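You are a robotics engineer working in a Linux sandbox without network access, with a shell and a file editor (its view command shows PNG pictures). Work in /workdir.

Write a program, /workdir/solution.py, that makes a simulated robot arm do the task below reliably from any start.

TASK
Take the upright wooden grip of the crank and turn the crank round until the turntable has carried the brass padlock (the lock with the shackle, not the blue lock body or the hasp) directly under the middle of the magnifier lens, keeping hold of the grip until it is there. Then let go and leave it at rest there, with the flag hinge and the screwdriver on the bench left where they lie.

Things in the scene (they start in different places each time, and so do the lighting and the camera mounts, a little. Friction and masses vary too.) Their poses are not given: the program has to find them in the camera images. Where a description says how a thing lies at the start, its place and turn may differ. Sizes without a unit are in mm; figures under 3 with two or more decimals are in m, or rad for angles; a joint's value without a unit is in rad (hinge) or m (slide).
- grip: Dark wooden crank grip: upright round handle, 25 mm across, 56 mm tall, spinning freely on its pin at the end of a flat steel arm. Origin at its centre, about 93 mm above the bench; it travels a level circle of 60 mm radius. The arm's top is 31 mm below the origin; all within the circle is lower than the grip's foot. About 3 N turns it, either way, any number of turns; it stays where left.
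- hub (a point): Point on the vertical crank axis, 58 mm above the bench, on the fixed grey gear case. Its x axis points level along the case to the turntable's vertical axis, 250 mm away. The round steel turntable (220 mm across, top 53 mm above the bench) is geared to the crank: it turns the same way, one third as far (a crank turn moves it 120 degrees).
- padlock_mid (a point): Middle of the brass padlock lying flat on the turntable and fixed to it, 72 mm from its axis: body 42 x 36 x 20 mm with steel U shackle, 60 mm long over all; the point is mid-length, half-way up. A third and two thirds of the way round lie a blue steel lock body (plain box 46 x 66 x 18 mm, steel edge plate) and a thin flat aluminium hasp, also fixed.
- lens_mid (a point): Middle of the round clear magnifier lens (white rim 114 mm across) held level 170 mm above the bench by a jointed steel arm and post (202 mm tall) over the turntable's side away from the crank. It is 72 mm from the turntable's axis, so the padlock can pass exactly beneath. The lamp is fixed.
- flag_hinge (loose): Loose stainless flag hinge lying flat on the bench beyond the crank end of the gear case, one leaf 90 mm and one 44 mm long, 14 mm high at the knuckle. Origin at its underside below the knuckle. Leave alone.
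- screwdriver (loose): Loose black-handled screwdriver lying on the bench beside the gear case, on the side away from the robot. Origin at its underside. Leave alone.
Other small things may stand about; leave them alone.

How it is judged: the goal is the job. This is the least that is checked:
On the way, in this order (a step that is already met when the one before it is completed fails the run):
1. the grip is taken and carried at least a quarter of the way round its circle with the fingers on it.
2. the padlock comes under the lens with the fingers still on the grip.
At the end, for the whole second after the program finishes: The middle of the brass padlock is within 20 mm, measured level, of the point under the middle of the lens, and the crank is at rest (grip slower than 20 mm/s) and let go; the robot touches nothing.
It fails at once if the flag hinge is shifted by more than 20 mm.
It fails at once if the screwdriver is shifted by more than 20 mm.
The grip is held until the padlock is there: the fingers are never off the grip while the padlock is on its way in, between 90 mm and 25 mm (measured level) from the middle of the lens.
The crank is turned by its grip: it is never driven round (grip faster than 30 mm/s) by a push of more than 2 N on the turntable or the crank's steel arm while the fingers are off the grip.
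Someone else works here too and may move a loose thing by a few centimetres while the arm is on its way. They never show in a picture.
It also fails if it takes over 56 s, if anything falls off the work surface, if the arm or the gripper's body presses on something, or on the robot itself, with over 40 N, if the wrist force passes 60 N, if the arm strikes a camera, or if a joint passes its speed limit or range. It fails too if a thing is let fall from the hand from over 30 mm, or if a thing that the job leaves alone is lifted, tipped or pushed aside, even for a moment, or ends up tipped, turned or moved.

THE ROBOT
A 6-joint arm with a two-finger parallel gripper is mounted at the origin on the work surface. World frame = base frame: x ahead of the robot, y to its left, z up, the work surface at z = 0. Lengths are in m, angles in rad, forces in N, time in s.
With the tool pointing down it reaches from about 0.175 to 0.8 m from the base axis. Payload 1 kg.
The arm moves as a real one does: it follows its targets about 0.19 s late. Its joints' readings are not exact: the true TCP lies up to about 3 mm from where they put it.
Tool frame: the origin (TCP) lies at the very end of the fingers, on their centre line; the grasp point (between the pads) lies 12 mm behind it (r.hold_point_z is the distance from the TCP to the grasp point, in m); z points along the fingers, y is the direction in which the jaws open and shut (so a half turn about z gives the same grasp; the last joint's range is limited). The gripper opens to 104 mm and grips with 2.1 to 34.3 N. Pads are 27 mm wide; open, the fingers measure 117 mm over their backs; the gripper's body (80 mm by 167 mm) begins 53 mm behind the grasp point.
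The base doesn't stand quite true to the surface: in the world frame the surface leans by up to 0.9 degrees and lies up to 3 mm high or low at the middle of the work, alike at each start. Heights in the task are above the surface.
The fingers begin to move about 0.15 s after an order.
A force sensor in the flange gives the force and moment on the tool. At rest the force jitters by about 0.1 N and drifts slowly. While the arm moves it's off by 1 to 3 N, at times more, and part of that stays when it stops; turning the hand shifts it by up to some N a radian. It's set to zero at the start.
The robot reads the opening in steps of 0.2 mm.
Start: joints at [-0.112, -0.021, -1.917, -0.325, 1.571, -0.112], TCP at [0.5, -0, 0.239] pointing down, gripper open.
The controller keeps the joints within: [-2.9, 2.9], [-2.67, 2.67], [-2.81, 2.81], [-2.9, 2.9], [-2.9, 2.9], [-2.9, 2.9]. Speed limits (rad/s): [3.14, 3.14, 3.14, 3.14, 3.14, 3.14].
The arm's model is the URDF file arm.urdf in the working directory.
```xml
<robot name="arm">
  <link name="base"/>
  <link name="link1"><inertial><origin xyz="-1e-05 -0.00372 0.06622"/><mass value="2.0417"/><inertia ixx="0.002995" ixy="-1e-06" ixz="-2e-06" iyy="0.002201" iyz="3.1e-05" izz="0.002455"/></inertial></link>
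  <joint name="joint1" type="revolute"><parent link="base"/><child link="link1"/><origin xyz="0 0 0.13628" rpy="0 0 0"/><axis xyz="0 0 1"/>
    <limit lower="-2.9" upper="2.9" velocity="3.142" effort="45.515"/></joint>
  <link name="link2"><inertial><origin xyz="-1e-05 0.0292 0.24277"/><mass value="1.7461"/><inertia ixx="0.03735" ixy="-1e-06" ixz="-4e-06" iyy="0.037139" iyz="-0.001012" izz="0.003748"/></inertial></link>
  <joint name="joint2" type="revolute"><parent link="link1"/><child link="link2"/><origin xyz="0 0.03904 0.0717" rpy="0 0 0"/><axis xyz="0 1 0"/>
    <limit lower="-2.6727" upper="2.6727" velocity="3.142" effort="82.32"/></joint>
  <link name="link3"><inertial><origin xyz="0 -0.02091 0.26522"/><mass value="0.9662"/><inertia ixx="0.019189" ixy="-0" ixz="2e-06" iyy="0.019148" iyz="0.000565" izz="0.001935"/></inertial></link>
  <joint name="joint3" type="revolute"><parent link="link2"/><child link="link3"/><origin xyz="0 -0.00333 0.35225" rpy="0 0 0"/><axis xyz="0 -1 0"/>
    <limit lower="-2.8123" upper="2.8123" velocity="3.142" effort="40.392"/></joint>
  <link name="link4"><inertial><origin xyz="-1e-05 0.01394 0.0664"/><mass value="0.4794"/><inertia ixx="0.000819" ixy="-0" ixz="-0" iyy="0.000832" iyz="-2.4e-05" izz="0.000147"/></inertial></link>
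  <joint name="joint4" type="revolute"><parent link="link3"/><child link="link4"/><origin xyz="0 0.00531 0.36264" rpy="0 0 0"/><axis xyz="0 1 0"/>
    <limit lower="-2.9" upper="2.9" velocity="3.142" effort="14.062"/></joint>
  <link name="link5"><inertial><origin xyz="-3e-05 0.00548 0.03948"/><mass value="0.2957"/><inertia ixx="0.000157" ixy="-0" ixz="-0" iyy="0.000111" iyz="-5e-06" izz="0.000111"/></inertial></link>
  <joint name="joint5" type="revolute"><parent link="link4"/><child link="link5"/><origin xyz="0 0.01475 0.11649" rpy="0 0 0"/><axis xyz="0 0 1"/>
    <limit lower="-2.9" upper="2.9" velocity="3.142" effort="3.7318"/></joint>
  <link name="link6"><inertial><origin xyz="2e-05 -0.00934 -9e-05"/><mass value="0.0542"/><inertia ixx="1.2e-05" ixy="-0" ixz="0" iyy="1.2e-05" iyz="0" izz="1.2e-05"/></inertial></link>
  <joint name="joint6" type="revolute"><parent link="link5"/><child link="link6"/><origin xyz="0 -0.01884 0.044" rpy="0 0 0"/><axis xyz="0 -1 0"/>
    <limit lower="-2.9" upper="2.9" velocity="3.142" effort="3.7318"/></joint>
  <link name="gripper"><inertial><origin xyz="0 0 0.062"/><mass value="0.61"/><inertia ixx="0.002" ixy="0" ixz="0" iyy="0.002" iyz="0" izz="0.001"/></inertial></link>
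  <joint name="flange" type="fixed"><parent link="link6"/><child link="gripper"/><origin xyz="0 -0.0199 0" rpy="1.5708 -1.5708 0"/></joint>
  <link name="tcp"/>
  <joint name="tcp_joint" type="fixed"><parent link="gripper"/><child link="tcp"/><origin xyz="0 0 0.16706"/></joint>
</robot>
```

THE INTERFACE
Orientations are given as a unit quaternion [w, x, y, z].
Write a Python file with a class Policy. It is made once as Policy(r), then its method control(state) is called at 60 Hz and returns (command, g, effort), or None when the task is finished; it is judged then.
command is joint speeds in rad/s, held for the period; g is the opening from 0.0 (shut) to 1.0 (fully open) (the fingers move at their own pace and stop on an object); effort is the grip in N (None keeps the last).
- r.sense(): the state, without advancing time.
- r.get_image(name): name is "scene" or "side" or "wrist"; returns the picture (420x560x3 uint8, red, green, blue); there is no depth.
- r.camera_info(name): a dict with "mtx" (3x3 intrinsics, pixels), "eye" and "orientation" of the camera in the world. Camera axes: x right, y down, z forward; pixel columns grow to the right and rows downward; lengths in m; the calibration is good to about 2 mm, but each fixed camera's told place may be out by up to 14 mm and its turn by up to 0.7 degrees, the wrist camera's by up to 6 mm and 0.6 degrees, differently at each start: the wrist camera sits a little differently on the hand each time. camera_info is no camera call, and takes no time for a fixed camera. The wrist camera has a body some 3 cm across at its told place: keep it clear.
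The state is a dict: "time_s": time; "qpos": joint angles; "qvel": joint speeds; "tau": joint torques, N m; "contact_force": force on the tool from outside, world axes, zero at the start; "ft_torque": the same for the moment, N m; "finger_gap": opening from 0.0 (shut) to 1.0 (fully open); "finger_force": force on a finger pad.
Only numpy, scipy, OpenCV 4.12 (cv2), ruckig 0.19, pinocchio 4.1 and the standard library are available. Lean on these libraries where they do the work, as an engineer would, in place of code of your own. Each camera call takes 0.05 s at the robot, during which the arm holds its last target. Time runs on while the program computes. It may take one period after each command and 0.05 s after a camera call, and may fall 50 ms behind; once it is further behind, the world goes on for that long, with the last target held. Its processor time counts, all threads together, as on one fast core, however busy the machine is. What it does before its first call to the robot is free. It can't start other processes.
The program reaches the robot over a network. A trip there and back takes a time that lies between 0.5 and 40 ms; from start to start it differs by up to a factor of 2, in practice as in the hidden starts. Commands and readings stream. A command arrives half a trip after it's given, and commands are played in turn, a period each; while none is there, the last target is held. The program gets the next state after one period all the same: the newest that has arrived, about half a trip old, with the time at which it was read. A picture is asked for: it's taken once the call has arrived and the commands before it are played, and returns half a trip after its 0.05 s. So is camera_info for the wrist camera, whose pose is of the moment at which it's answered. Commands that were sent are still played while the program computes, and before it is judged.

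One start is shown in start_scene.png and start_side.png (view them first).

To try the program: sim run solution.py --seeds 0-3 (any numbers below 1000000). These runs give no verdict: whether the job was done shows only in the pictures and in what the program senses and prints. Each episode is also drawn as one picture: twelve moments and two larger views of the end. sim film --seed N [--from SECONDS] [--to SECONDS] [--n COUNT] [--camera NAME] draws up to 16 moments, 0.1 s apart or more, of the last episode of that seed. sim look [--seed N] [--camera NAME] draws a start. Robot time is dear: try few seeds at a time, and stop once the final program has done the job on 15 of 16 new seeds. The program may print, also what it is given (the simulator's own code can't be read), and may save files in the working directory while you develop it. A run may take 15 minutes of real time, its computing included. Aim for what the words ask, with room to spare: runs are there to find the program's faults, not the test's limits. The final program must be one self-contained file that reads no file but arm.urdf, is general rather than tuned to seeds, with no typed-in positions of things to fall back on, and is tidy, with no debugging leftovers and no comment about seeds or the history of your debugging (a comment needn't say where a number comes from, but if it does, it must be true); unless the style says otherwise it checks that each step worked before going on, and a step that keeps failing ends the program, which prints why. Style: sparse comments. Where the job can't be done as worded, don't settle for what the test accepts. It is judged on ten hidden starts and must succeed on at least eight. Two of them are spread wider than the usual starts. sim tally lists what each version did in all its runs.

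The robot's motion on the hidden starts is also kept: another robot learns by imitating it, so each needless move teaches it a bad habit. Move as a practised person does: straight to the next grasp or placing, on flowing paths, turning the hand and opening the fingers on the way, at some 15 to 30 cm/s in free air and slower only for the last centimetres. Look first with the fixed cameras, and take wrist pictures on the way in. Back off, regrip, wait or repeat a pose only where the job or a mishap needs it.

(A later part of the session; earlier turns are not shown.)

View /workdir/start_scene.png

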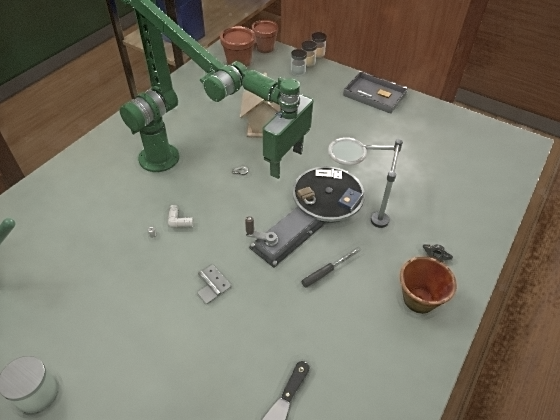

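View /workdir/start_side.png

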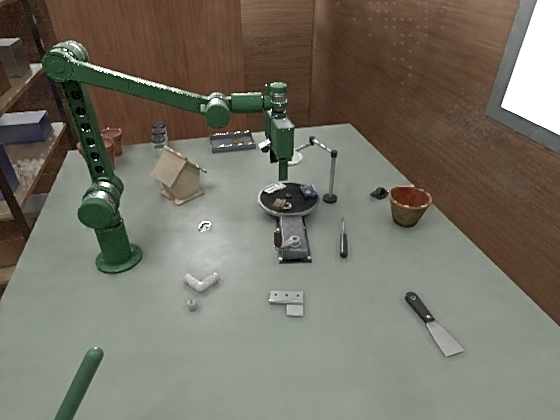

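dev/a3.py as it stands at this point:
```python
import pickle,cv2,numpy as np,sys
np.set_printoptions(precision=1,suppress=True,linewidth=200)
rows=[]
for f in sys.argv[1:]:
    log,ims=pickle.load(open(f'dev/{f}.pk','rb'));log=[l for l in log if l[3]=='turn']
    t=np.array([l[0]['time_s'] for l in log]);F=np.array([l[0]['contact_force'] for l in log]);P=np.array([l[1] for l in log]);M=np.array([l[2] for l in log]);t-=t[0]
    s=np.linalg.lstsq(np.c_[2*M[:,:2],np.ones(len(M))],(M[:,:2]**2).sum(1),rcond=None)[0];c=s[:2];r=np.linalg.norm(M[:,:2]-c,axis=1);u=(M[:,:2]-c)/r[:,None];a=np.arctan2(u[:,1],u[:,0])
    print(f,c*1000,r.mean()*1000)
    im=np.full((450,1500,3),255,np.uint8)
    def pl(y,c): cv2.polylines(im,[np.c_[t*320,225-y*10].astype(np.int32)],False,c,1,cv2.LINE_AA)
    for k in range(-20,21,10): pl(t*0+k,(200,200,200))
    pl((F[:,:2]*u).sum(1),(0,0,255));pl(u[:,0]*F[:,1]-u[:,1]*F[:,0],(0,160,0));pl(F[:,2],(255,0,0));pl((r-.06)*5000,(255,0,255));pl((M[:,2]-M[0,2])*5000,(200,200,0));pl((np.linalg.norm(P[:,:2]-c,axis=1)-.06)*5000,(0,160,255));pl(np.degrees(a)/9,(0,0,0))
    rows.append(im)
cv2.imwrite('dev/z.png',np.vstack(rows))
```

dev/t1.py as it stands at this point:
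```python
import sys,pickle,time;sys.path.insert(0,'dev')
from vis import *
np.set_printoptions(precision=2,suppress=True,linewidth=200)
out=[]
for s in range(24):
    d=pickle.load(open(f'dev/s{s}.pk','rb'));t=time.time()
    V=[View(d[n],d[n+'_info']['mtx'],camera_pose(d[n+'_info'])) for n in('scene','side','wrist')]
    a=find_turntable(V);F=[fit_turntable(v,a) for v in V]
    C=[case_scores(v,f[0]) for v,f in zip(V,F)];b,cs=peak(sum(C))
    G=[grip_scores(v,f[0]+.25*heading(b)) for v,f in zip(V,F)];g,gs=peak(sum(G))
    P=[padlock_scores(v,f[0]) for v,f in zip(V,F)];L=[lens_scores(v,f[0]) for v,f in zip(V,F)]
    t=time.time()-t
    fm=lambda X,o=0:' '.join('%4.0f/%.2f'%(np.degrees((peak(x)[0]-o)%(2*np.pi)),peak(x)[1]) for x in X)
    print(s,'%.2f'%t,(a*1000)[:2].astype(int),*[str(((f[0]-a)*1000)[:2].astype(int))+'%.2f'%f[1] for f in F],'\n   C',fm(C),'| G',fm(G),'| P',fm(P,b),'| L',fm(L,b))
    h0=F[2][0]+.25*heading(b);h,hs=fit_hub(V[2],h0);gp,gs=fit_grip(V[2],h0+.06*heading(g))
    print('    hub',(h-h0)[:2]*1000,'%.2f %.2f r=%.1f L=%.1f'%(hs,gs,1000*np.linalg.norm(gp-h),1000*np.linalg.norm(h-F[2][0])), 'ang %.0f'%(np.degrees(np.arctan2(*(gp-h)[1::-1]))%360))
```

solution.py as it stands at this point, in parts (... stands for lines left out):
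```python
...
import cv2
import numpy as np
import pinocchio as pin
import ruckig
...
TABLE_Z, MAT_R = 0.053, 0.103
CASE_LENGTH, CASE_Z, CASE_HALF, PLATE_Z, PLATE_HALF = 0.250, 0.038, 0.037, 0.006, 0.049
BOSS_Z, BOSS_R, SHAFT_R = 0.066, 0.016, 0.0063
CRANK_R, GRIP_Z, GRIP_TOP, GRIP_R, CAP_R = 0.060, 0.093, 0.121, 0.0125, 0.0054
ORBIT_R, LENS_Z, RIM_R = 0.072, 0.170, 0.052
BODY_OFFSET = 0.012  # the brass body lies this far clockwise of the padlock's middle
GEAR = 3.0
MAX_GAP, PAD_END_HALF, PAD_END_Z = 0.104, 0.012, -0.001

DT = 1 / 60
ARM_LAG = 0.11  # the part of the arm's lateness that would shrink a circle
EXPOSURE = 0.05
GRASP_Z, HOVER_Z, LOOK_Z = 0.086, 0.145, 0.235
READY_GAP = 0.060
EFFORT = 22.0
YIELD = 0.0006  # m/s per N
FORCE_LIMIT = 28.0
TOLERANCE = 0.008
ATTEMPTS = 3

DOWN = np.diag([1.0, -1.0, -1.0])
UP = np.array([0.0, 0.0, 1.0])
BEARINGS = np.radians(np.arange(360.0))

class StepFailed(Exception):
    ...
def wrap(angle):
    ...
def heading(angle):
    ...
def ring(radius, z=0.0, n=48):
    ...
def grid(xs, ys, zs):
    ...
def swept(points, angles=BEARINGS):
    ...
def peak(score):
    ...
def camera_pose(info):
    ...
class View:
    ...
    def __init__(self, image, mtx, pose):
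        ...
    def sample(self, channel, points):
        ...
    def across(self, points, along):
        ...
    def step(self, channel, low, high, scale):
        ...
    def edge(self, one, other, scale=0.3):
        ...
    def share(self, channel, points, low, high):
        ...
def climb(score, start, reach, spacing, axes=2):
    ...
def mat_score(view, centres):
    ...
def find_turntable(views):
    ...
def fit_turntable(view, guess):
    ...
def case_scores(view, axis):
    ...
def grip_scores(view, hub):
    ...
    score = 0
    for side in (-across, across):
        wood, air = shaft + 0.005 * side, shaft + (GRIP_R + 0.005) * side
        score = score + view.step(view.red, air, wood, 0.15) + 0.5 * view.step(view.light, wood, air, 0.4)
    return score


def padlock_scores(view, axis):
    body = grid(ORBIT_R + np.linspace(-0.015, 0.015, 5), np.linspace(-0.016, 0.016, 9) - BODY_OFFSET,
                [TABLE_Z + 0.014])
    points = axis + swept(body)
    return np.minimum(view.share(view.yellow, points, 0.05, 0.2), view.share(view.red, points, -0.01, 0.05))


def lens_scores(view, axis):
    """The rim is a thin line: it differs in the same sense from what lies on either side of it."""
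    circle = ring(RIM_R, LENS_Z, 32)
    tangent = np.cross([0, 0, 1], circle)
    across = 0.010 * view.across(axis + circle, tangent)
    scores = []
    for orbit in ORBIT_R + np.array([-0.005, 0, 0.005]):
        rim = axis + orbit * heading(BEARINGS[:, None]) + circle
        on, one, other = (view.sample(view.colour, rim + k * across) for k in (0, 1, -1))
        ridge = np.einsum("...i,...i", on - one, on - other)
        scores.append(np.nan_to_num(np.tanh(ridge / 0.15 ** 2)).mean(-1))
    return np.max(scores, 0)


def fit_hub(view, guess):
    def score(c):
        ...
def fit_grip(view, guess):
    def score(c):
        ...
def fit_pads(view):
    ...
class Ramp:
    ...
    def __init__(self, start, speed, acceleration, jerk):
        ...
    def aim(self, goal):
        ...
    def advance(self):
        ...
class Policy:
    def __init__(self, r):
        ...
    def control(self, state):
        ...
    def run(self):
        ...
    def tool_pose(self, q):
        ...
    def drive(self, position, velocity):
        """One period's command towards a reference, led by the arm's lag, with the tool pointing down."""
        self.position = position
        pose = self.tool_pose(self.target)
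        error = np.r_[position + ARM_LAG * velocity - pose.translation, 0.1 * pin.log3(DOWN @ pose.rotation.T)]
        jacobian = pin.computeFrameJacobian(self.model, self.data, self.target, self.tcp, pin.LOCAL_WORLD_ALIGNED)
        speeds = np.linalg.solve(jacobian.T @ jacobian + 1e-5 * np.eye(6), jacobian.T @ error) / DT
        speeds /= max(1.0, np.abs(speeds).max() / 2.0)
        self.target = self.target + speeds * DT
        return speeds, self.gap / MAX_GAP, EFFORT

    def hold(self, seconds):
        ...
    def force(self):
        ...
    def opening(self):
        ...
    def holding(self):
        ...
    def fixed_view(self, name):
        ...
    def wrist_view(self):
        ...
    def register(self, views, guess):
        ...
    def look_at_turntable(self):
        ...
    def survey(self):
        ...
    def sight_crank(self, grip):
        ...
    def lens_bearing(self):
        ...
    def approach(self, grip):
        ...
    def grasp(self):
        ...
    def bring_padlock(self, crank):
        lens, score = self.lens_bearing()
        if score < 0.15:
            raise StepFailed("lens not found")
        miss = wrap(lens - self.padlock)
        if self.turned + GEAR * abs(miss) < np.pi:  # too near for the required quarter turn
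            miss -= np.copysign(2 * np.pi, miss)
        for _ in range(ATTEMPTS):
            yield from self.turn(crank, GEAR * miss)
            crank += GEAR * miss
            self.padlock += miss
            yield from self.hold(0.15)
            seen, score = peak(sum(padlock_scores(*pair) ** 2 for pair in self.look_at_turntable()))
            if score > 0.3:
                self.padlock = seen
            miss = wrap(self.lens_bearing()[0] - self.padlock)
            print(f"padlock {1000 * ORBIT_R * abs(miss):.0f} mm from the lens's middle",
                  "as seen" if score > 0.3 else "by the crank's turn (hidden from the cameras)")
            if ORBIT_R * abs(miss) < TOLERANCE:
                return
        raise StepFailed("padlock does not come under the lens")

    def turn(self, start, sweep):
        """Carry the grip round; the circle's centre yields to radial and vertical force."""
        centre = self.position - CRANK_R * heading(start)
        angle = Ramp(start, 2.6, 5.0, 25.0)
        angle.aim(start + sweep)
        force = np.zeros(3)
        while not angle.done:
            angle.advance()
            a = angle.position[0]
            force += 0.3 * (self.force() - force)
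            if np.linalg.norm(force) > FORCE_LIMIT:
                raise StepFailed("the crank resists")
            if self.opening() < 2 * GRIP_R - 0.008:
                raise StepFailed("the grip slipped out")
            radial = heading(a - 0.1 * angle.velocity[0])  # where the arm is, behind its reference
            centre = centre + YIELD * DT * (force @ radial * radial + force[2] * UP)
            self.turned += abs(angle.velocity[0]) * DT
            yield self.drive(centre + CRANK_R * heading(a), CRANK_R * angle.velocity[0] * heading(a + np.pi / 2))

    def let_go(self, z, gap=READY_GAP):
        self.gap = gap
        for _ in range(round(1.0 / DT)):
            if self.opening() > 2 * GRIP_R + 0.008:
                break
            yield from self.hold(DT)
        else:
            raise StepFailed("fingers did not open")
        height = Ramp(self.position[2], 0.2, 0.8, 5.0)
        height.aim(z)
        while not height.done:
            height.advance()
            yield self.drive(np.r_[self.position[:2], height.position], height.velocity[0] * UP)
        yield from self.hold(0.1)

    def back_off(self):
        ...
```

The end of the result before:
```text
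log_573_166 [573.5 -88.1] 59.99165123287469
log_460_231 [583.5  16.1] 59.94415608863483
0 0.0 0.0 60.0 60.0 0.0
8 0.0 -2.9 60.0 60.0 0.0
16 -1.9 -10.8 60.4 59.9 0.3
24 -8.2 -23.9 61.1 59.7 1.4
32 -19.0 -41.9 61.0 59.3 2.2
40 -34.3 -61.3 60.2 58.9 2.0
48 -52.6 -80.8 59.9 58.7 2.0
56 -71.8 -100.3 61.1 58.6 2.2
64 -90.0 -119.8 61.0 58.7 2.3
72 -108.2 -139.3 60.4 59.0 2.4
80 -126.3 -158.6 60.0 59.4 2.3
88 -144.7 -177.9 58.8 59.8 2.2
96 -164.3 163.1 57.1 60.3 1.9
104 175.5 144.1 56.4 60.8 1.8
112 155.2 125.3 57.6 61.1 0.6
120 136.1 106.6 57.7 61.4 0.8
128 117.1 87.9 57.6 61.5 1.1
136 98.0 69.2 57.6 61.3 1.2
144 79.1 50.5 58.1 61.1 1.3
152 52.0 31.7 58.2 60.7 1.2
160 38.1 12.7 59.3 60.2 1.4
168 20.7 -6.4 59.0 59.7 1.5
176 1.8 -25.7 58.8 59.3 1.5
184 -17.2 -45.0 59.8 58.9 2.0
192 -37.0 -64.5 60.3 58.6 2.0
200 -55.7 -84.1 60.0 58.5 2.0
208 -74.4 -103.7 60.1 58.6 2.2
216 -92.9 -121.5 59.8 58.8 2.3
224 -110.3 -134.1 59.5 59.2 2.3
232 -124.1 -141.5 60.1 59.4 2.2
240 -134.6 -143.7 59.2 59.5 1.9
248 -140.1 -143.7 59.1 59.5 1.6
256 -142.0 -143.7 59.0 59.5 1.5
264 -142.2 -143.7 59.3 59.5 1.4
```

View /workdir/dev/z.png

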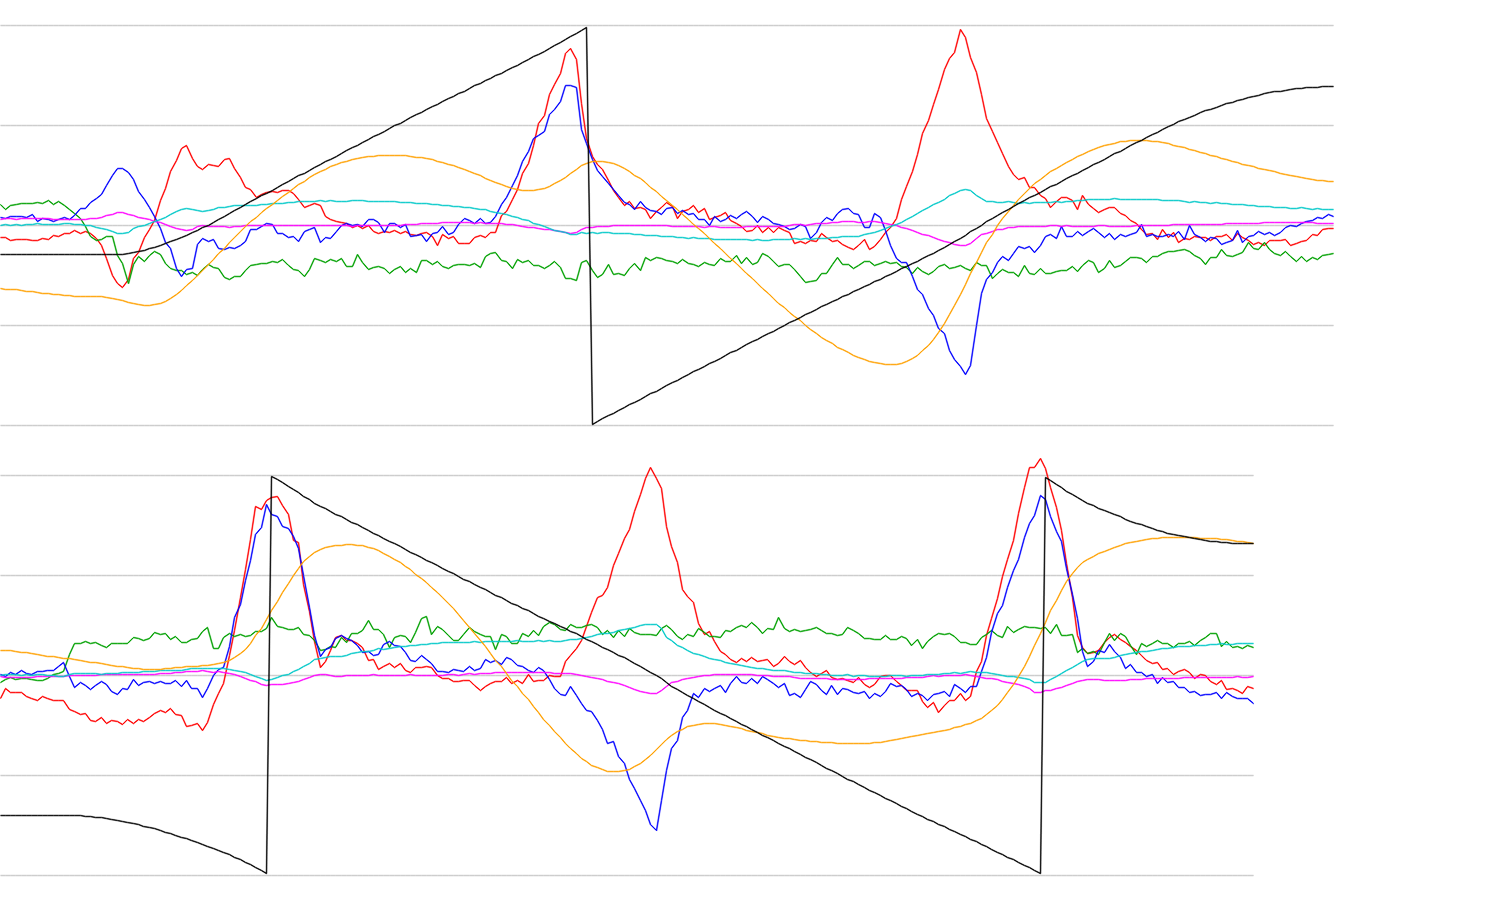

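```bash
cd /workdir; python3 - <<'E'
s=open('solution.py').read()
a=s.index('    def turn(');b=s.index('    def let_go')
s=s[:a]+'''    def turn(self, start, sweep):
        """Carry the grip round a circle whose centre, radius and height yield to the force on the hand."""
        centre, radius = self.position - CRANK_R * heading(start), CRANK_R
        angle = Ramp(start, CRANK_SPEED, 5.0, 25.0)
        angle.aim(start + sweep)
        force = np.zeros(3)
        while not angle.done:
            angle.advance()
            a, rate = angle.position[0], angle.velocity[0]
            force += 0.5 * (self.force() - force)
            if np.linalg.norm(force) > FORCE_LIMIT:
                raise StepFailed("the crank resists")
            if self.opening() < 2 * GRIP_R - 0.008:
                raise StepFailed("the grip slipped out")
            outward = heading(a - 0.1 * rate)  # where the arm is, behind its reference
            give = YIELD * DT * force
            radius += 0.5 * give @ outward
            centre = centre + 0.5 * (give @ outward) * outward + 0.5 * give[2] * UP
            reach = radius + SLACK * abs(rate) / CRANK_SPEED
            self.turned += abs(rate) * DT
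            yield self.drive(centre + reach * heading(a), reach * rate * heading(a + np.pi / 2))

'''+s[b:]
s=s.replace("YIELD = 0.0006","CRANK_SPEED = 2.6\nSLACK = 0.001  # widens the commanded circle for joint friction and play\nYIELD = 0.0005")
open('solution.py','w').write(s)
E
cat solution.py dev/hook.py > dev/dbg.py; sim run dev/dbg.py --seeds 0-2 | grep -v drawn | tee dev/out; python3 dev/a3.py $(grep -o 'log_.*' dev/out)
```

View /workdir/dev/z.png

```text
seed 0: ran (9.43 s, 0.06 s of it while the program computed)
  peaks (forces smoothed over 0.04 s; joint_speed as a share of its limit): {'wrist_N': 13.5, 'joint_speed': 0.25}
  printed:
    sight t=1.12 [ 6.5 -3.5] [ 8.  -3.5] r=58.7 hub [ 0.574 -0.087] mount [  75.5   22.2 -144.9]
    sight t=1.48 [ 0.  -0.5] [-1. -0.] r=59.8 hub [ 0.573 -0.087] mount [  75.5   22.2 -144.9]
    turn 514 t=2.6..6.8 Fmax 15.3 Fmean 5.6 gap 24.0..24.0 dc [0.7 0.6 0.6] lens 192/1.06
    padlock 0 mm from the lens's middle by the crank's turn (hidden from the cameras)
    done
    log_573_166
seed 1: ran (8.77 s, 0.06 s of it while the program computed)
  peaks (forces smoothed over 0.04 s; joint_speed as a share of its limit): {'wrist_N': 21.96, 'joint_speed': 0.17}
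  printed:
    sight t=0.69 [2.  3.5] [1.5 2.5] r=58.9 hub [0.582 0.015] mount [  74.8   28.2 -146. ]
    sight t=1.06 [-0.5  1. ] [-1.   0.5] r=58.2 hub [0.581 0.015] mount [  74.8   27.8 -146. ]
    turn -477 t=2.2..6.1 Fmax 24.2 Fmean 7.3 gap 24.0..24.0 dc [-0.5  1.5  1.1] lens 178/1.48
    padlock 1 mm from the lens's middle as seen
    done
    log_460_231
seed 2: ran (8.9 s, 0.06 s of it while the program computed)
  peaks (forces smoothed over 0.04 s; joint_speed as a share of its limit): {'wrist_N': 15.87, 'joint_speed': 0.18}
  printed:
    sight t=1.49 [-1.  -5.5] [-2.5 -8. ] r=59.3 hub [ 0.421 -0.208] mount [  76.7   22.9 -147.9]
    sight t=1.85 [0.5 0.5] [0.5 0.5] r=59.3 hub [ 0.421 -0.207] mount [  76.7   22.9 -147.9]
    turn 381 t=3.0..6.3 Fmax 18.1 Fmean 6.4 gap 24.0..24.0 dc [0.5 0.2 1.2] lens 154/2.11
    padlock 8 mm from the lens's middle as seen
    done
    log_572_1
3 run
log_573_166 [573.5 -88.2] 60.042830062716874
log_460_231 [583.6  16.1] 60.028527406496565
log_572_1 [ 422.4 -206.5] 59.98553910995822
```

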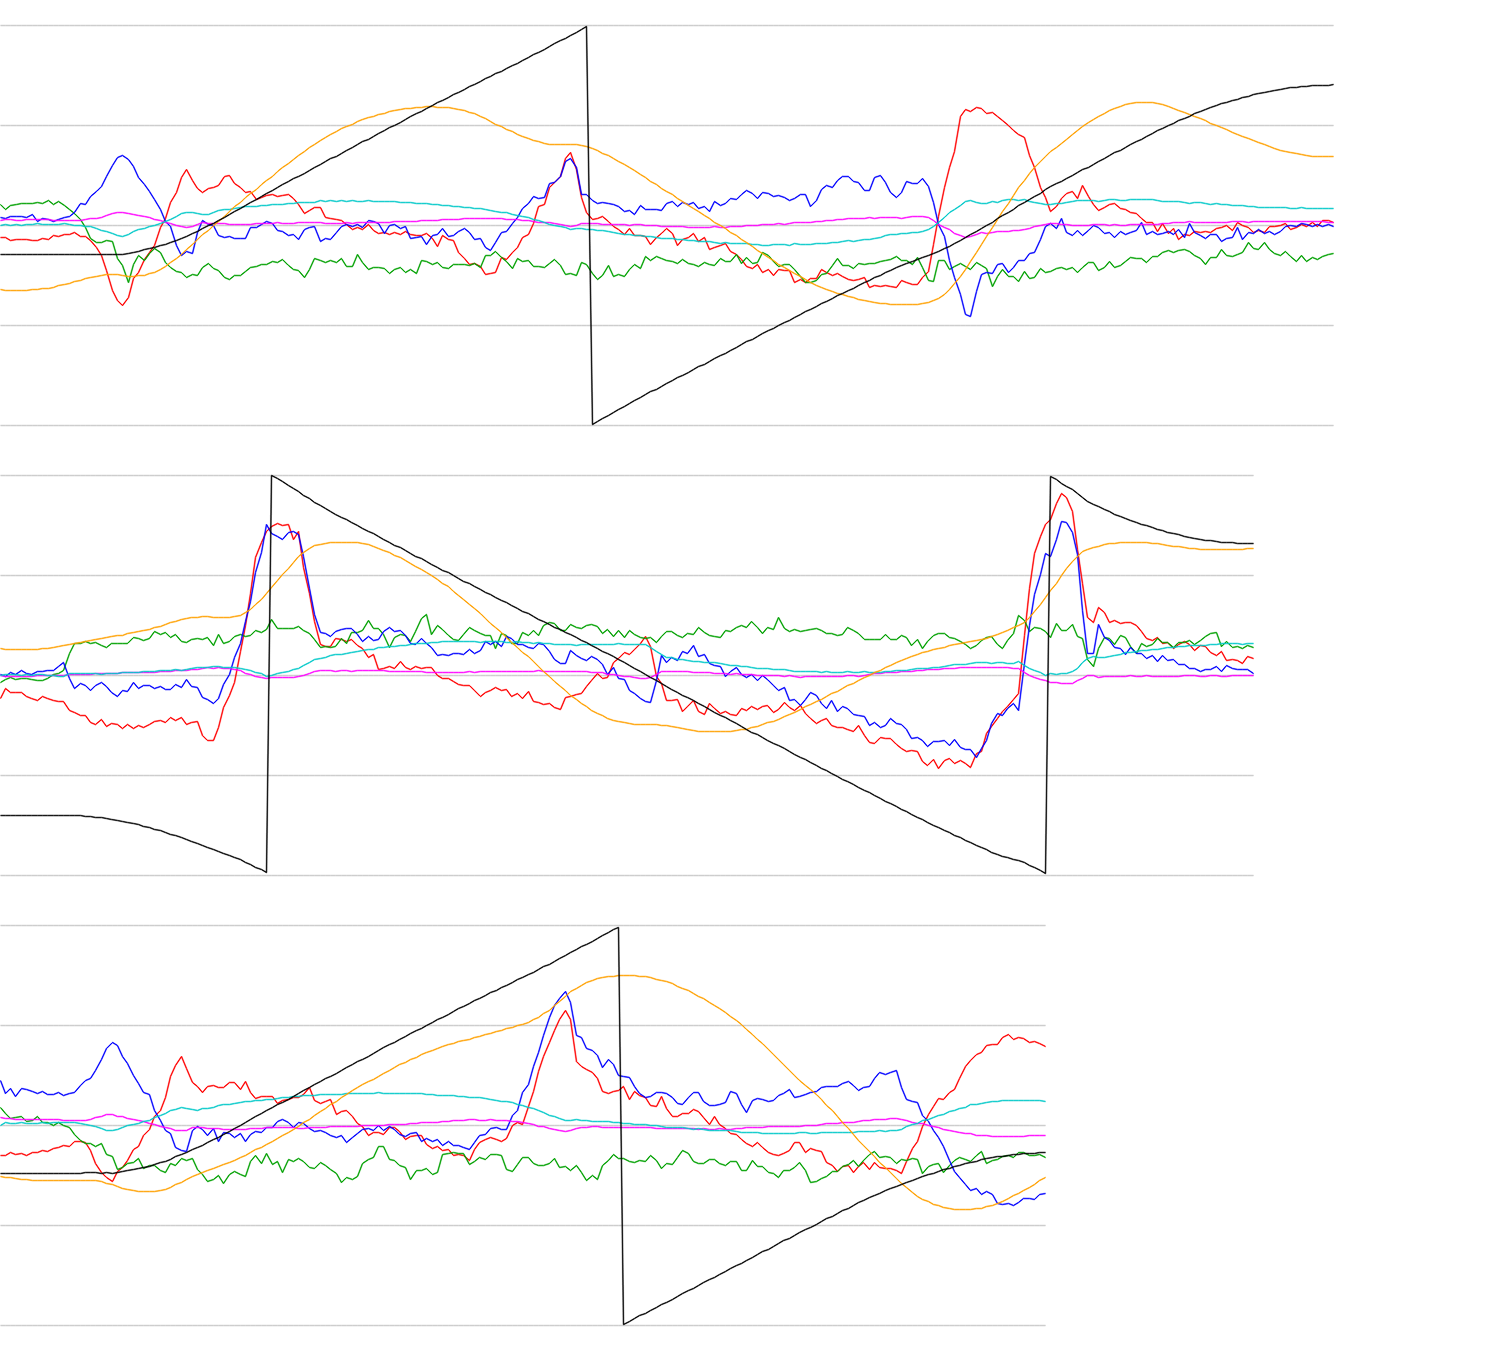

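```bash
cd /workdir; cat > dev/a4.py <<'E'
import pickle,numpy as np,sys
for f in sys.argv[1:]:
    log,ims=pickle.load(open(f'dev/{f}.pk','rb'));log=[l for l in log if l[3]=='turn']
    t=np.array([l[0]['time_s'] for l in log]);F=np.array([l[0]['contact_force'] for l in log]);P=np.array([l[1] for l in log]);M=np.array([l[2] for l in log])
    k=(t>t[0]+.6)&(t<t[-1]-.4);print(f)
    for nm,fn in(('rad',lambda X:np.hypot(X[:,0],X[:,1])),('lat',lambda X:.55*np.arctan2(X[:,1],X[:,0]))):
        p,m=fn(P),fn(M);best=[]
        for d in np.arange(0,.2,.002):
            A=np.c_[np.interp(t-d,t,p),np.ones(len(t))][k];s,r,*_=np.linalg.lstsq(A,m[k],rcond=None);best.append((np.sqrt(r[0]/k.sum())*1000,d,s[0],(m[k]-A[:,0]).mean()*1000))
        print(nm,np.round(min(best),3))
E
python3 dev/a4.py $(grep -o 'log_.*' dev/out)
```

```text
log_573_166
rad [0.565 0.106 0.995 1.583]
lat [ 1.364  0.12   0.989 -1.761]
log_460_231
rad [0.676 0.104 0.994 0.726]
lat [ 1.797  0.12   0.99  -2.159]
log_572_1
rad [0.476 0.106 0.991 1.616]
lat [0.903 0.114 0.973 0.522]
```

```bash
cd /workdir; python3 - <<'E'
s=open('solution.py').read()
s=s.replace('''        error = np.r_[position + ARM_LAG * velocity - pose.translation, 0.1 * pin.log3(DOWN @ pose.rotation.T)]
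''','''        sideways = heading(np.arctan2(position[1], position[0]) + np.pi / 2)
        lead = ARM_LAG * velocity + BASE_LAG * (velocity @ sideways) * sideways
        error = np.r_[position + lead - pose.translation, 0.1 * pin.log3(DOWN @ pose.rotation.T)]
''').replace("EXPOSURE =","BASE_LAG = 0.022  # the base joint's play makes it later still\nEXPOSURE =")
open('solution.py','w').write(s)
E
cat > dev/t3.py <<'E'
import sys,pickle;sys.path.insert(0,'.')
from solution import *
import solution as S
def new(view, axis):
    body = grid(ORBIT_R + np.linspace(-0.014, 0.014, 5), np.linspace(-0.014, 0.014, 7) - BODY_OFFSET, [TABLE_Z + 0.014])
    points = axis + swept(body)
    mat = axis + ring(0.03, TABLE_Z)
    y0,r0=(np.nan_to_num(np.nanmedian(view.sample(c, mat))) for c in (view.yellow,view.red))
    return np.minimum(view.share(view.yellow, points, y0+0.02, y0+0.10), view.share(view.red, points, r0-0.03, r0+0.01))
for s in range(24):
    d=pickle.load(open(f'dev/s{s}.pk','rb'))
    V=[View(d[n],d[n+'_info']['mtx'],camera_pose(d[n+'_info'])) for n in('scene','side','wrist')]
    a=find_turntable(V);F=[fit_turntable(v,a) for v in V]
    def fm(X): return ' '.join('%4.0f/%.2f/%.2f'%(np.degrees(peak(x)[0]),peak(x)[1],(x-np.median(x))[abs(wrap(BEARINGS-peak(x)[0]))>.7].max()) for x in X)
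    print(s,fm([padlock_scores(v,f[0]) for v,f in zip(V,F)]),' | ',fm([new(v,f[0]) for v,f in zip(V,F)]))
E
python3 dev/t3.py
cat solution.py dev/hook.py > dev/dbg.py; sim run dev/dbg.py --seeds 0-2 | grep -v 'drawn\|sight' | tee dev/out; python3 dev/a3.py $(grep -o 'log_.*' dev/out);python3 dev/a4.py $(grep -o 'log_.*' dev/out)
```

View /workdir/dev/z.png

```text
0  288/0.49/0.14  288/0.96/0.01  291/1.00/0.24  |   288/0.87/0.27  288/1.00/0.13  291/1.00/0.29
1  271/1.00/0.07  276/1.00/0.09  282/0.99/0.13  |   271/1.00/0.22  277/0.99/0.23  282/0.99/0.24
2  261/1.00/0.12  259/0.69/0.02  261/1.00/0.18  |   261/1.00/0.22  258/0.99/0.10  261/1.00/0.23
3  250/1.00/0.04  250/0.52/0.02  251/1.00/0.18  |   250/1.00/0.10  249/0.94/0.08  251/0.99/0.23
4  288/0.89/0.08  285/0.82/0.00  282/0.80/0.00  |   289/1.00/0.12  286/1.00/0.01  282/0.91/0.00
5  247/0.99/0.01  245/0.85/0.00  247/1.00/0.18  |   246/1.00/0.02  245/1.00/0.01  247/1.00/0.23
6  206/0.81/0.06  203/0.95/0.04  206/1.00/0.02  |   204/1.00/0.13  199/1.00/0.06  206/1.00/0.03
7  287/0.55/0.10  289/0.92/0.01  288/1.00/0.22  |   287/0.94/0.26  290/1.00/0.02  288/1.00/0.28
8  243/0.36/0.12  237/0.77/0.01  240/0.81/0.00  |   241/0.85/0.33  237/0.94/0.20  238/1.00/0.00
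9  258/0.99/0.04  253/0.13/0.02  258/1.00/0.01  |   258/1.00/0.11  250/0.17/0.02  257/1.00/0.01
10  228/0.69/0.11  227/0.44/0.01  229/0.99/0.21  |   227/1.00/0.28  227/0.90/0.02  229/1.00/0.26
11  253/0.99/0.08  254/0.27/0.01  254/1.00/0.03  |   252/0.99/0.17  254/0.58/0.03  254/1.00/0.07
12  261/0.99/0.06  260/1.00/0.11  266/1.00/0.22  |   261/1.00/0.08  261/0.99/0.33  267/1.00/0.28
13  250/1.00/0.06  248/0.45/0.02  251/1.00/0.00  |   250/1.00/0.14  246/0.77/0.04  251/1.00/0.01
14  263/0.98/0.03  261/0.86/0.03  265/1.00/0.18  |   263/1.00/0.11  262/1.00/0.09  265/1.00/0.27
15  250/0.99/0.02  249/0.91/0.12  252/0.99/0.00  |   250/0.99/0.17  249/1.00/0.40  252/1.00/0.02
16  257/0.97/0.08  254/0.98/0.01  258/1.00/0.20  |   257/0.97/0.15  255/1.00/0.10  259/1.00/0.29
17  243/0.85/0.13  241/0.96/0.01  240/1.00/0.22  |   239/1.00/0.29  240/1.00/0.01  240/1.00/0.27
18  260/0.99/0.09  249/0.24/0.01  260/1.00/0.00  |   261/1.00/0.15  248/0.44/0.06  260/1.00/0.00
19  253/0.93/0.14  253/0.69/0.01  251/1.00/0.04  |   252/1.00/0.30  252/1.00/0.01  251/1.00/0.06
20  274/0.97/0.06  272/0.61/0.00  276/1.00/0.22  |   273/1.00/0.22  273/0.96/0.04  276/1.00/0.28
21  227/0.93/0.02  227/0.88/0.03  227/1.00/0.02  |   226/1.00/0.06  224/1.00/0.03  227/1.00/0.03
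22  260/0.19/0.09  256/0.93/0.01  258/1.00/0.22  |   260/0.50/0.23  256/1.00/0.00  258/1.00/0.29
23  266/0.41/0.03  265/0.98/0.01  268/1.00/0.13  |   265/0.75/0.06  265/1.00/0.01  268/1.00/0.18
seed 0: ran (9.42 s, 0.05 s of it while the program computed)
  peaks (forces smoothed over 0.04 s; joint_speed as a share of its limit): {'wrist_N': 13.77, 'joint_speed': 0.25}
  printed:
    turn 514 t=2.6..6.8 Fmax 17.1 Fmean 5.8 gap 24.0..24.0 dc [-0.1 -2.3  0.6] lens 192/1.06
    padlock 0 mm from the lens's middle by the crank's turn (hidden from the cameras)
    done
    log_573_166
seed 1: ran (8.75 s, 0.05 s of it while the program computed)
  peaks (forces smoothed over 0.04 s; joint_speed as a share of its limit): {'wrist_N': 12.97, 'joint_speed': 0.17}
  printed:
    turn -476 t=2.2..6.1 Fmax 15.8 Fmean 6.3 gap 24.0..24.0 dc [-0.4  0.7  1.3] lens 179/1.46
    padlock 1 mm from the lens's middle as seen
    done
    log_460_231
seed 2: ran (8.89 s, 0.05 s of it while the program computed)
  peaks (forces smoothed over 0.04 s; joint_speed as a share of its limit): {'wrist_N': 13.82, 'joint_speed': 0.18}
  printed:
    turn 381 t=3.0..6.2 Fmax 16.3 Fmean 6.6 gap 24.0..24.0 dc [ 0.4 -1.1  0.6] lens 154/2.10
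    padlock 8 mm from the lens's middle as seen
    done
    log_572_1
3 run
log_573_166 [573.5 -88. ] 60.021758936034445
log_460_231 [583.1  16.1] 60.05317084696122
log_572_1 [ 422.4 -206.4] 59.98163610762719
log_573_166
rad [0.409 0.104 0.992 0.807]
lat [0.842 0.112 0.992 0.176]
log_460_231
rad [0.386 0.104 0.992 0.839]
lat [ 1.071  0.11   0.999 -2.04 ]
log_572_1
rad [0.404 0.104 0.991 0.801]
lat [0.669 0.11  0.989 1.073]
```

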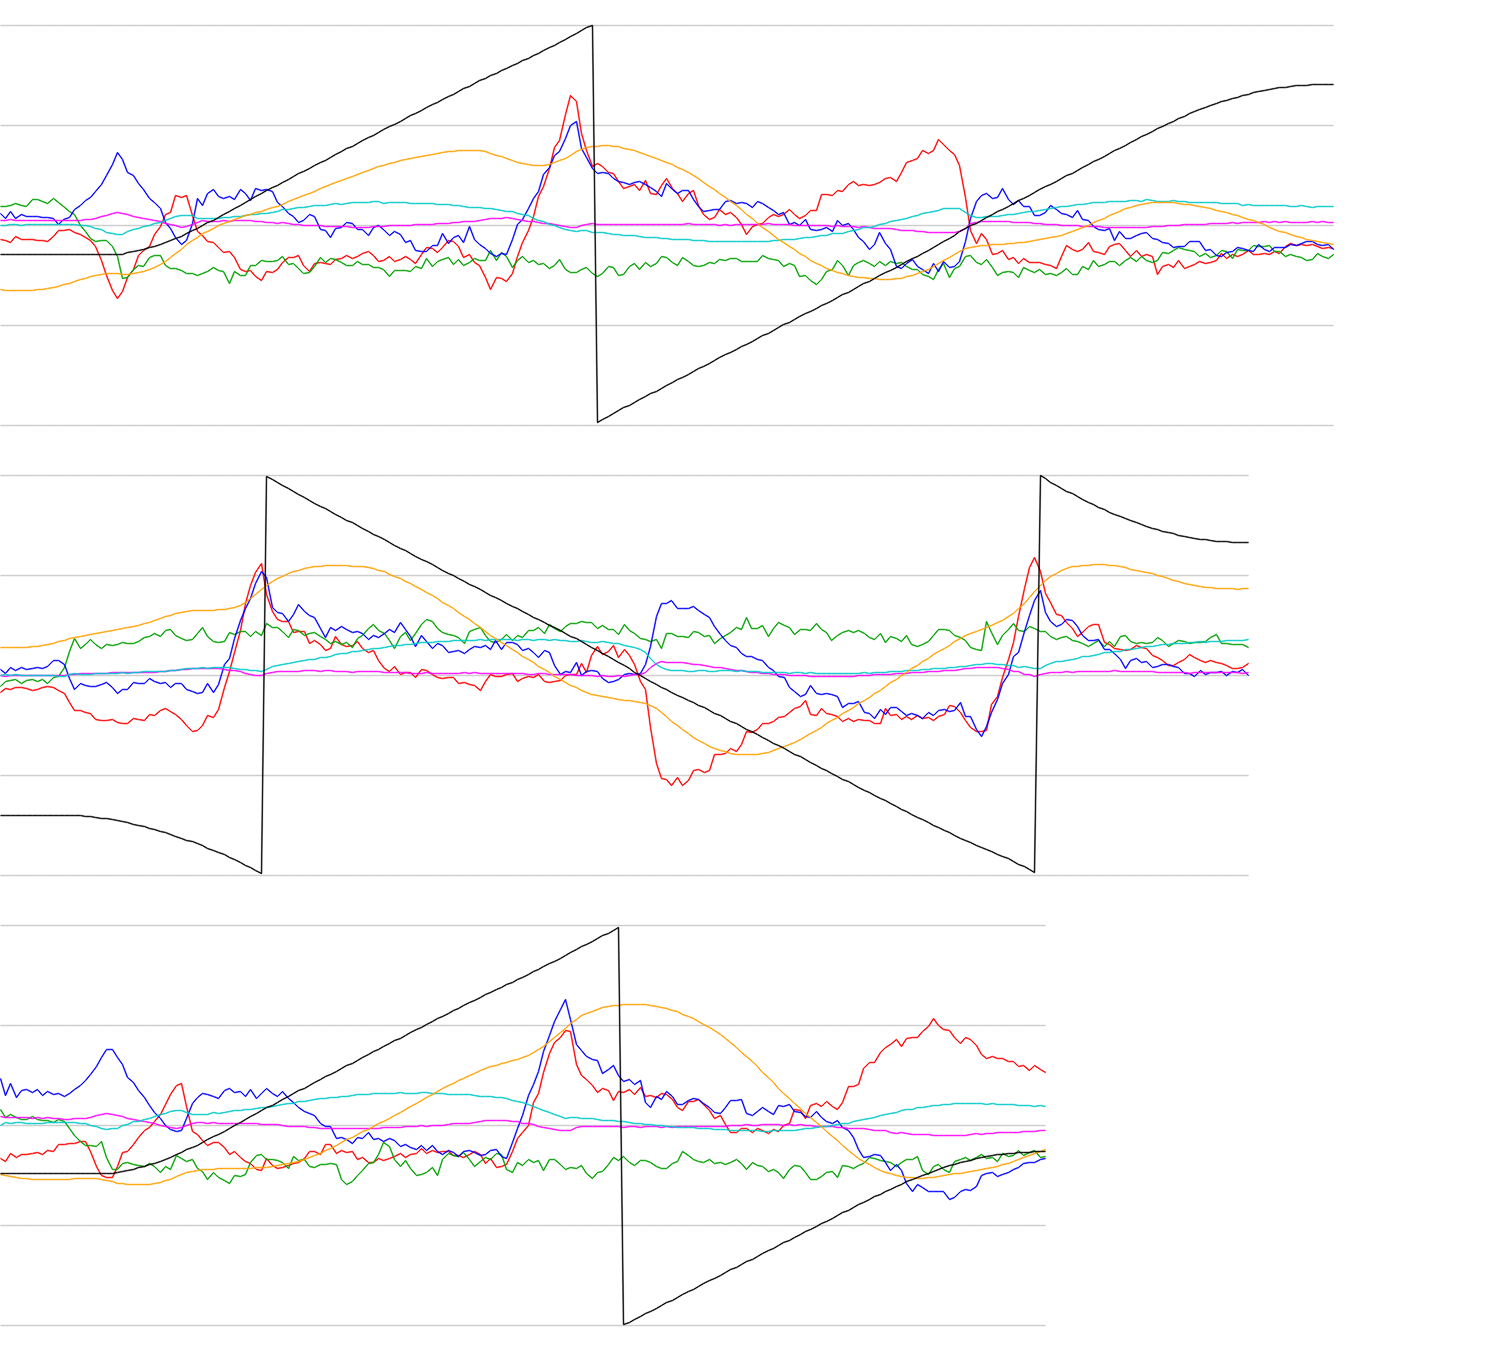

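```bash
cd /workdir; python3 - <<'E'
s=open('solution.py').read()
a=s.index('def padlock_scores');b=s.index('def lens_scores')
s=s[:a]+'''def padlock_scores(view, axis):
    """Brass is yellower than the grey mat and, unlike the bench and the arm, no greener."""
    body = axis + swept(grid(ORBIT_R + np.linspace(-0.014, 0.014, 5), np.linspace(-0.014, 0.014, 7) - BODY_OFFSET,
                             [TABLE_Z + 0.014]))
    mat = axis + ring(0.03, TABLE_Z)
    yellow, red = (np.clip(np.median(np.nan_to_num(view.sample(channel, mat))), -0.03, 0.05)
                   for channel in (view.yellow, view.red))
    return np.minimum(view.share(view.yellow, body, yellow + 0.02, yellow + 0.12),
                      view.share(view.red, body, red - 0.03, red + 0.01))


'''+s[b:]
s=s.replace("BASE_LAG = 0.022","BASE_LAG = 0.019").replace("FORCE_LIMIT = 28.0","FORCE_LIMIT = 35.0").replace("TOLERANCE = 0.008","TOLERANCE = 0.010")
s=s.replace('''            if score > 0.3:
                self.padlock = seen
''','''            visible = score > 0.5
            if visible:
                self.padlock = seen
''').replace('"as seen" if score > 0.3','"as seen" if visible')
open('solution.py','w').write(s)
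E
cat > dev/hook2.py <<'E'

_P2=Policy
class Policy(_P2):
    def run(s):
        yield from super().run()
        print('job ended t=%.1f'%s.state['time_s'])
        s.gap=MAX_GAP
        L=s.axis+ORBIT_R*heading(s.lens_bearing()[0])
        for goal in (np.r_[s.position[:2],.27],np.r_[L[:2]-[.075,-.024],.27]):
            R=Ramp(s.position,.3,.8,5);R.aim(goal)
            while not R.done:
                R.advance(); yield s.drive(R.position,R.velocity)
        yield from s.hold(.4)
        v=s.wrist_view()
        c,sc=climb(lambda c:v.edge(c+ring(.0585,LENS_Z),c+ring(.0555,LENS_Z),.15)+v.edge(c+ring(.045,LENS_Z),c+ring(.048,LENS_Z),.15),L,.024,.002)
        t=np.arange(-150,150)*.0005
        im=v.sample(s.ims[-1][1][...,::-1].astype(np.float32),c+grid(-t,-t,[.063]).reshape(300,300,3))
        im=np.nan_to_num(im).astype(np.uint8).copy()
        for rr in(20,40): cv2.circle(im,(150,150),rr,(0,0,255),1)
        cv2.drawMarker(im,(150,150),(0,0,255),cv2.MARKER_CROSS,8)
        cv2.imwrite('dev/log_%.0f_%.0f.png'%tuple(s.axis[:2]*1000),im)
E
cat > dev/tile.py <<'E'
import sys,cv2,numpy as np
I=[cv2.imread(f'dev/{f}.png') for f in sys.argv[1:]]
while len(I)%4: I.append(I[0]*0)
cv2.imwrite('dev/z.png',np.vstack([np.hstack(I[k:k+4]) for k in range(0,len(I),4)]))
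E
cat solution.py dev/hook.py dev/hook2.py > dev/dbg.py; sim run dev/dbg.py --seeds 2-9 | grep -v 'drawn\|printed' | tee dev/out; python3 dev/tile.py $(grep -o 'log_.*' dev/out)
```

View /workdir/dev/z.png

```text
seed 2: ran (11.77 s)
  peaks (forces smoothed over 0.04 s; joint_speed as a share of its limit): {'wrist_N': 11.67, 'joint_speed': 0.23}
    sight t=1.43 [-1.  -5.5] [-2. -8.] r=59.0 hub [ 0.421 -0.208] mount [  76.7   22.9 -147.9]
    sight t=1.79 [0.5 0.5] [0.  0.5] r=59.3 hub [ 0.421 -0.207] mount [  76.7   22.9 -147.9]
    turn 382 t=2.9..6.2 Fmax 14.5 Fmean 6.4 gap 24.0..24.0 dc [ 0.7 -1.1  0.6] lens 154/2.11
    padlock 4 mm from the lens's middle as seen
    done
    job ended t=7.5
    log_572_1
seed 3: ran (13.33 s, 0.06 s of it while the program computed)
  peaks (forces smoothed over 0.04 s; joint_speed as a share of its limit): {'wrist_N': 16.47, 'joint_speed': 0.22}
    sight t=1.97 [0.  1.5] [-5.   4.5] r=58.3 hub [ 0.452 -0.321] mount [  71.8   23.7 -144.2]
    sight t=2.33 [ 0.  -0.5] [ 0.  -0.5] r=58.3 hub [ 0.452 -0.322] mount [  71.8   23.7 -144.5]
    turn 528 t=3.5..7.7 Fmax 17.6 Fmean 6.1 gap 24.0..24.0 dc [-1.3  0.6  0.8] lens 162/1.77
    padlock 1 mm from the lens's middle as seen
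    done
    job ended t=9.1
    log_481_-77
seed 4: ran (11.87 s, 0.06 s of it while the program computed)
  peaks (forces smoothed over 0.04 s; joint_speed as a share of its limit): {'wrist_N': 11.43, 'joint_speed': 0.33}
    sight t=1.33 [8.5 3. ] [10.   0.5] r=57.9 hub [ 0.631 -0.135] mount [  71.    24.1 -151.7]
    sight t=1.69 [ 0.5 -0. ] [ 1. -0.] r=57.5 hub [ 0.632 -0.135] mount [  71.    23.7 -151.3]
    turn 404 t=2.8..6.3 Fmax 13.6 Fmean 6.0 gap 24.0..24.0 dc [1.  0.8 0.4] lens 159/1.85
    padlock 3 mm from the lens's middle as seen
    done
    job ended t=7.6
    log_657_112
seed 5: ran (12.49 s, 0.06 s of it while the program computed)
  peaks (forces smoothed over 0.04 s; joint_speed as a share of its limit): {'wrist_N': 19.84, 'joint_speed': 0.22}
    sight t=1.33 [ 3. -4.] [ 1.  -4.5] r=58.4 hub [ 0.488 -0.159] mount [  67.7   22.5 -149.8]
    sight t=1.69 [-0.5 -0.5] [ 0.  -0.5] r=58.7 hub [ 0.488 -0.159] mount [  67.7   22.5 -149.8]
    turn 490 t=2.8..6.8 Fmax 21.0 Fmean 6.5 gap 24.0..24.0 dc [-1.5  1.5  1.2] lens 156/2.36
    padlock 3 mm from the lens's middle as seen
    done
    job ended t=8.2
    log_557_86
seed 6: ran (11.4 s, 0.05 s of it while the program computed)
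  peaks (forces smoothed over 0.04 s; joint_speed as a share of its limit): {'wrist_N': 15.1, 'joint_speed': 0.23}
    sight t=0.63 [-2.  -7.5] [-3. -9.] r=59.8 hub [ 0.489 -0.11 ] mount [  72.6   22.2 -142.7]
    sight t=1.00 [0.5 1.5] [-0.5  1.5] r=58.9 hub [ 0.488 -0.108] mount [  72.6   22.2 -142.7]
    turn -462 t=2.1..6.0 Fmax 17.5 Fmean 7.6 gap 24.0..24.0 dc [-0.8  2.3  0.9] lens 177/3.28
    padlock 1 mm from the lens's middle as seen
    done
    job ended t=7.3
    log_643_98
seed 7: ran (12.48 s, 0.05 s of it while the program computed)
  peaks (forces smoothed over 0.04 s; joint_speed as a share of its limit): {'wrist_N': 9.5, 'joint_speed': 0.26}
    sight t=1.17 [ 6.  -5.5] [ 7.5 -9.5] r=57.7 hub [ 0.572 -0.13 ] mount [  72.9   25.5 -145.7]
    sight t=1.53 [0.  0.5] [0.5 0.5] r=57.2 hub [ 0.573 -0.13 ] mount [  72.9   25.5 -145.7]
    turn 510 t=2.7..6.8 Fmax 11.2 Fmean 4.9 gap 24.0..24.0 dc [ 1.5 -0.2  0.6] lens 197/1.25
    padlock 1 mm from the lens's middle by the crank's turn (hidden from the cameras)
    done
    job ended t=8.2
    log_606_126
seed 8: ran (11.76 s, 0.05 s of it while the program computed)
  peaks (forces smoothed over 0.04 s; joint_speed as a share of its limit): {'wrist_N': 18.63, 'joint_speed': 0.22}
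    sight t=0.68 [-7.  13.5] [-7.5 12.5] r=59.1 hub [0.532 0.026] mount [  73.7   25.9 -146.4]
    sight t=1.04 [0. 1.] [0.  0.5] r=58.8 hub [0.532 0.026] mount [  73.7   25.9 -146.4]
    turn -505 t=2.2..6.3 Fmax 21.0 Fmean 7.6 gap 24.0..24.0 dc [-1.6  2.   1.7] lens 176/1.25
    padlock 5 mm from the lens's middle as seen
    done
    job ended t=7.6
    log_606_254
seed 9: ran (12.48 s, 0.05 s of it while the program computed)
  peaks (forces smoothed over 0.04 s; joint_speed as a share of its limit): {'wrist_N': 27.43, 'joint_speed': 0.21}
    sight t=1.67 [ 9.5 -7.5] [10.5 -7.5] r=60.6 hub [ 0.628 -0.242] mount [  72.2   21.4 -145.6]
    sight t=2.03 [0.  1.5] [0.  0.5] r=59.7 hub [ 0.628 -0.242] mount [  72.2   21.4 -146. ]
    turn -424 t=3.2..6.7 Fmax 30.5 Fmean 6.9 gap 24.0..24.0 dc [0.9 1.6 0.9] lens 206/2.45
    padlock 7 mm from the lens's middle as seen
    done
    job ended t=8.1
    log_615_15
8 run
```

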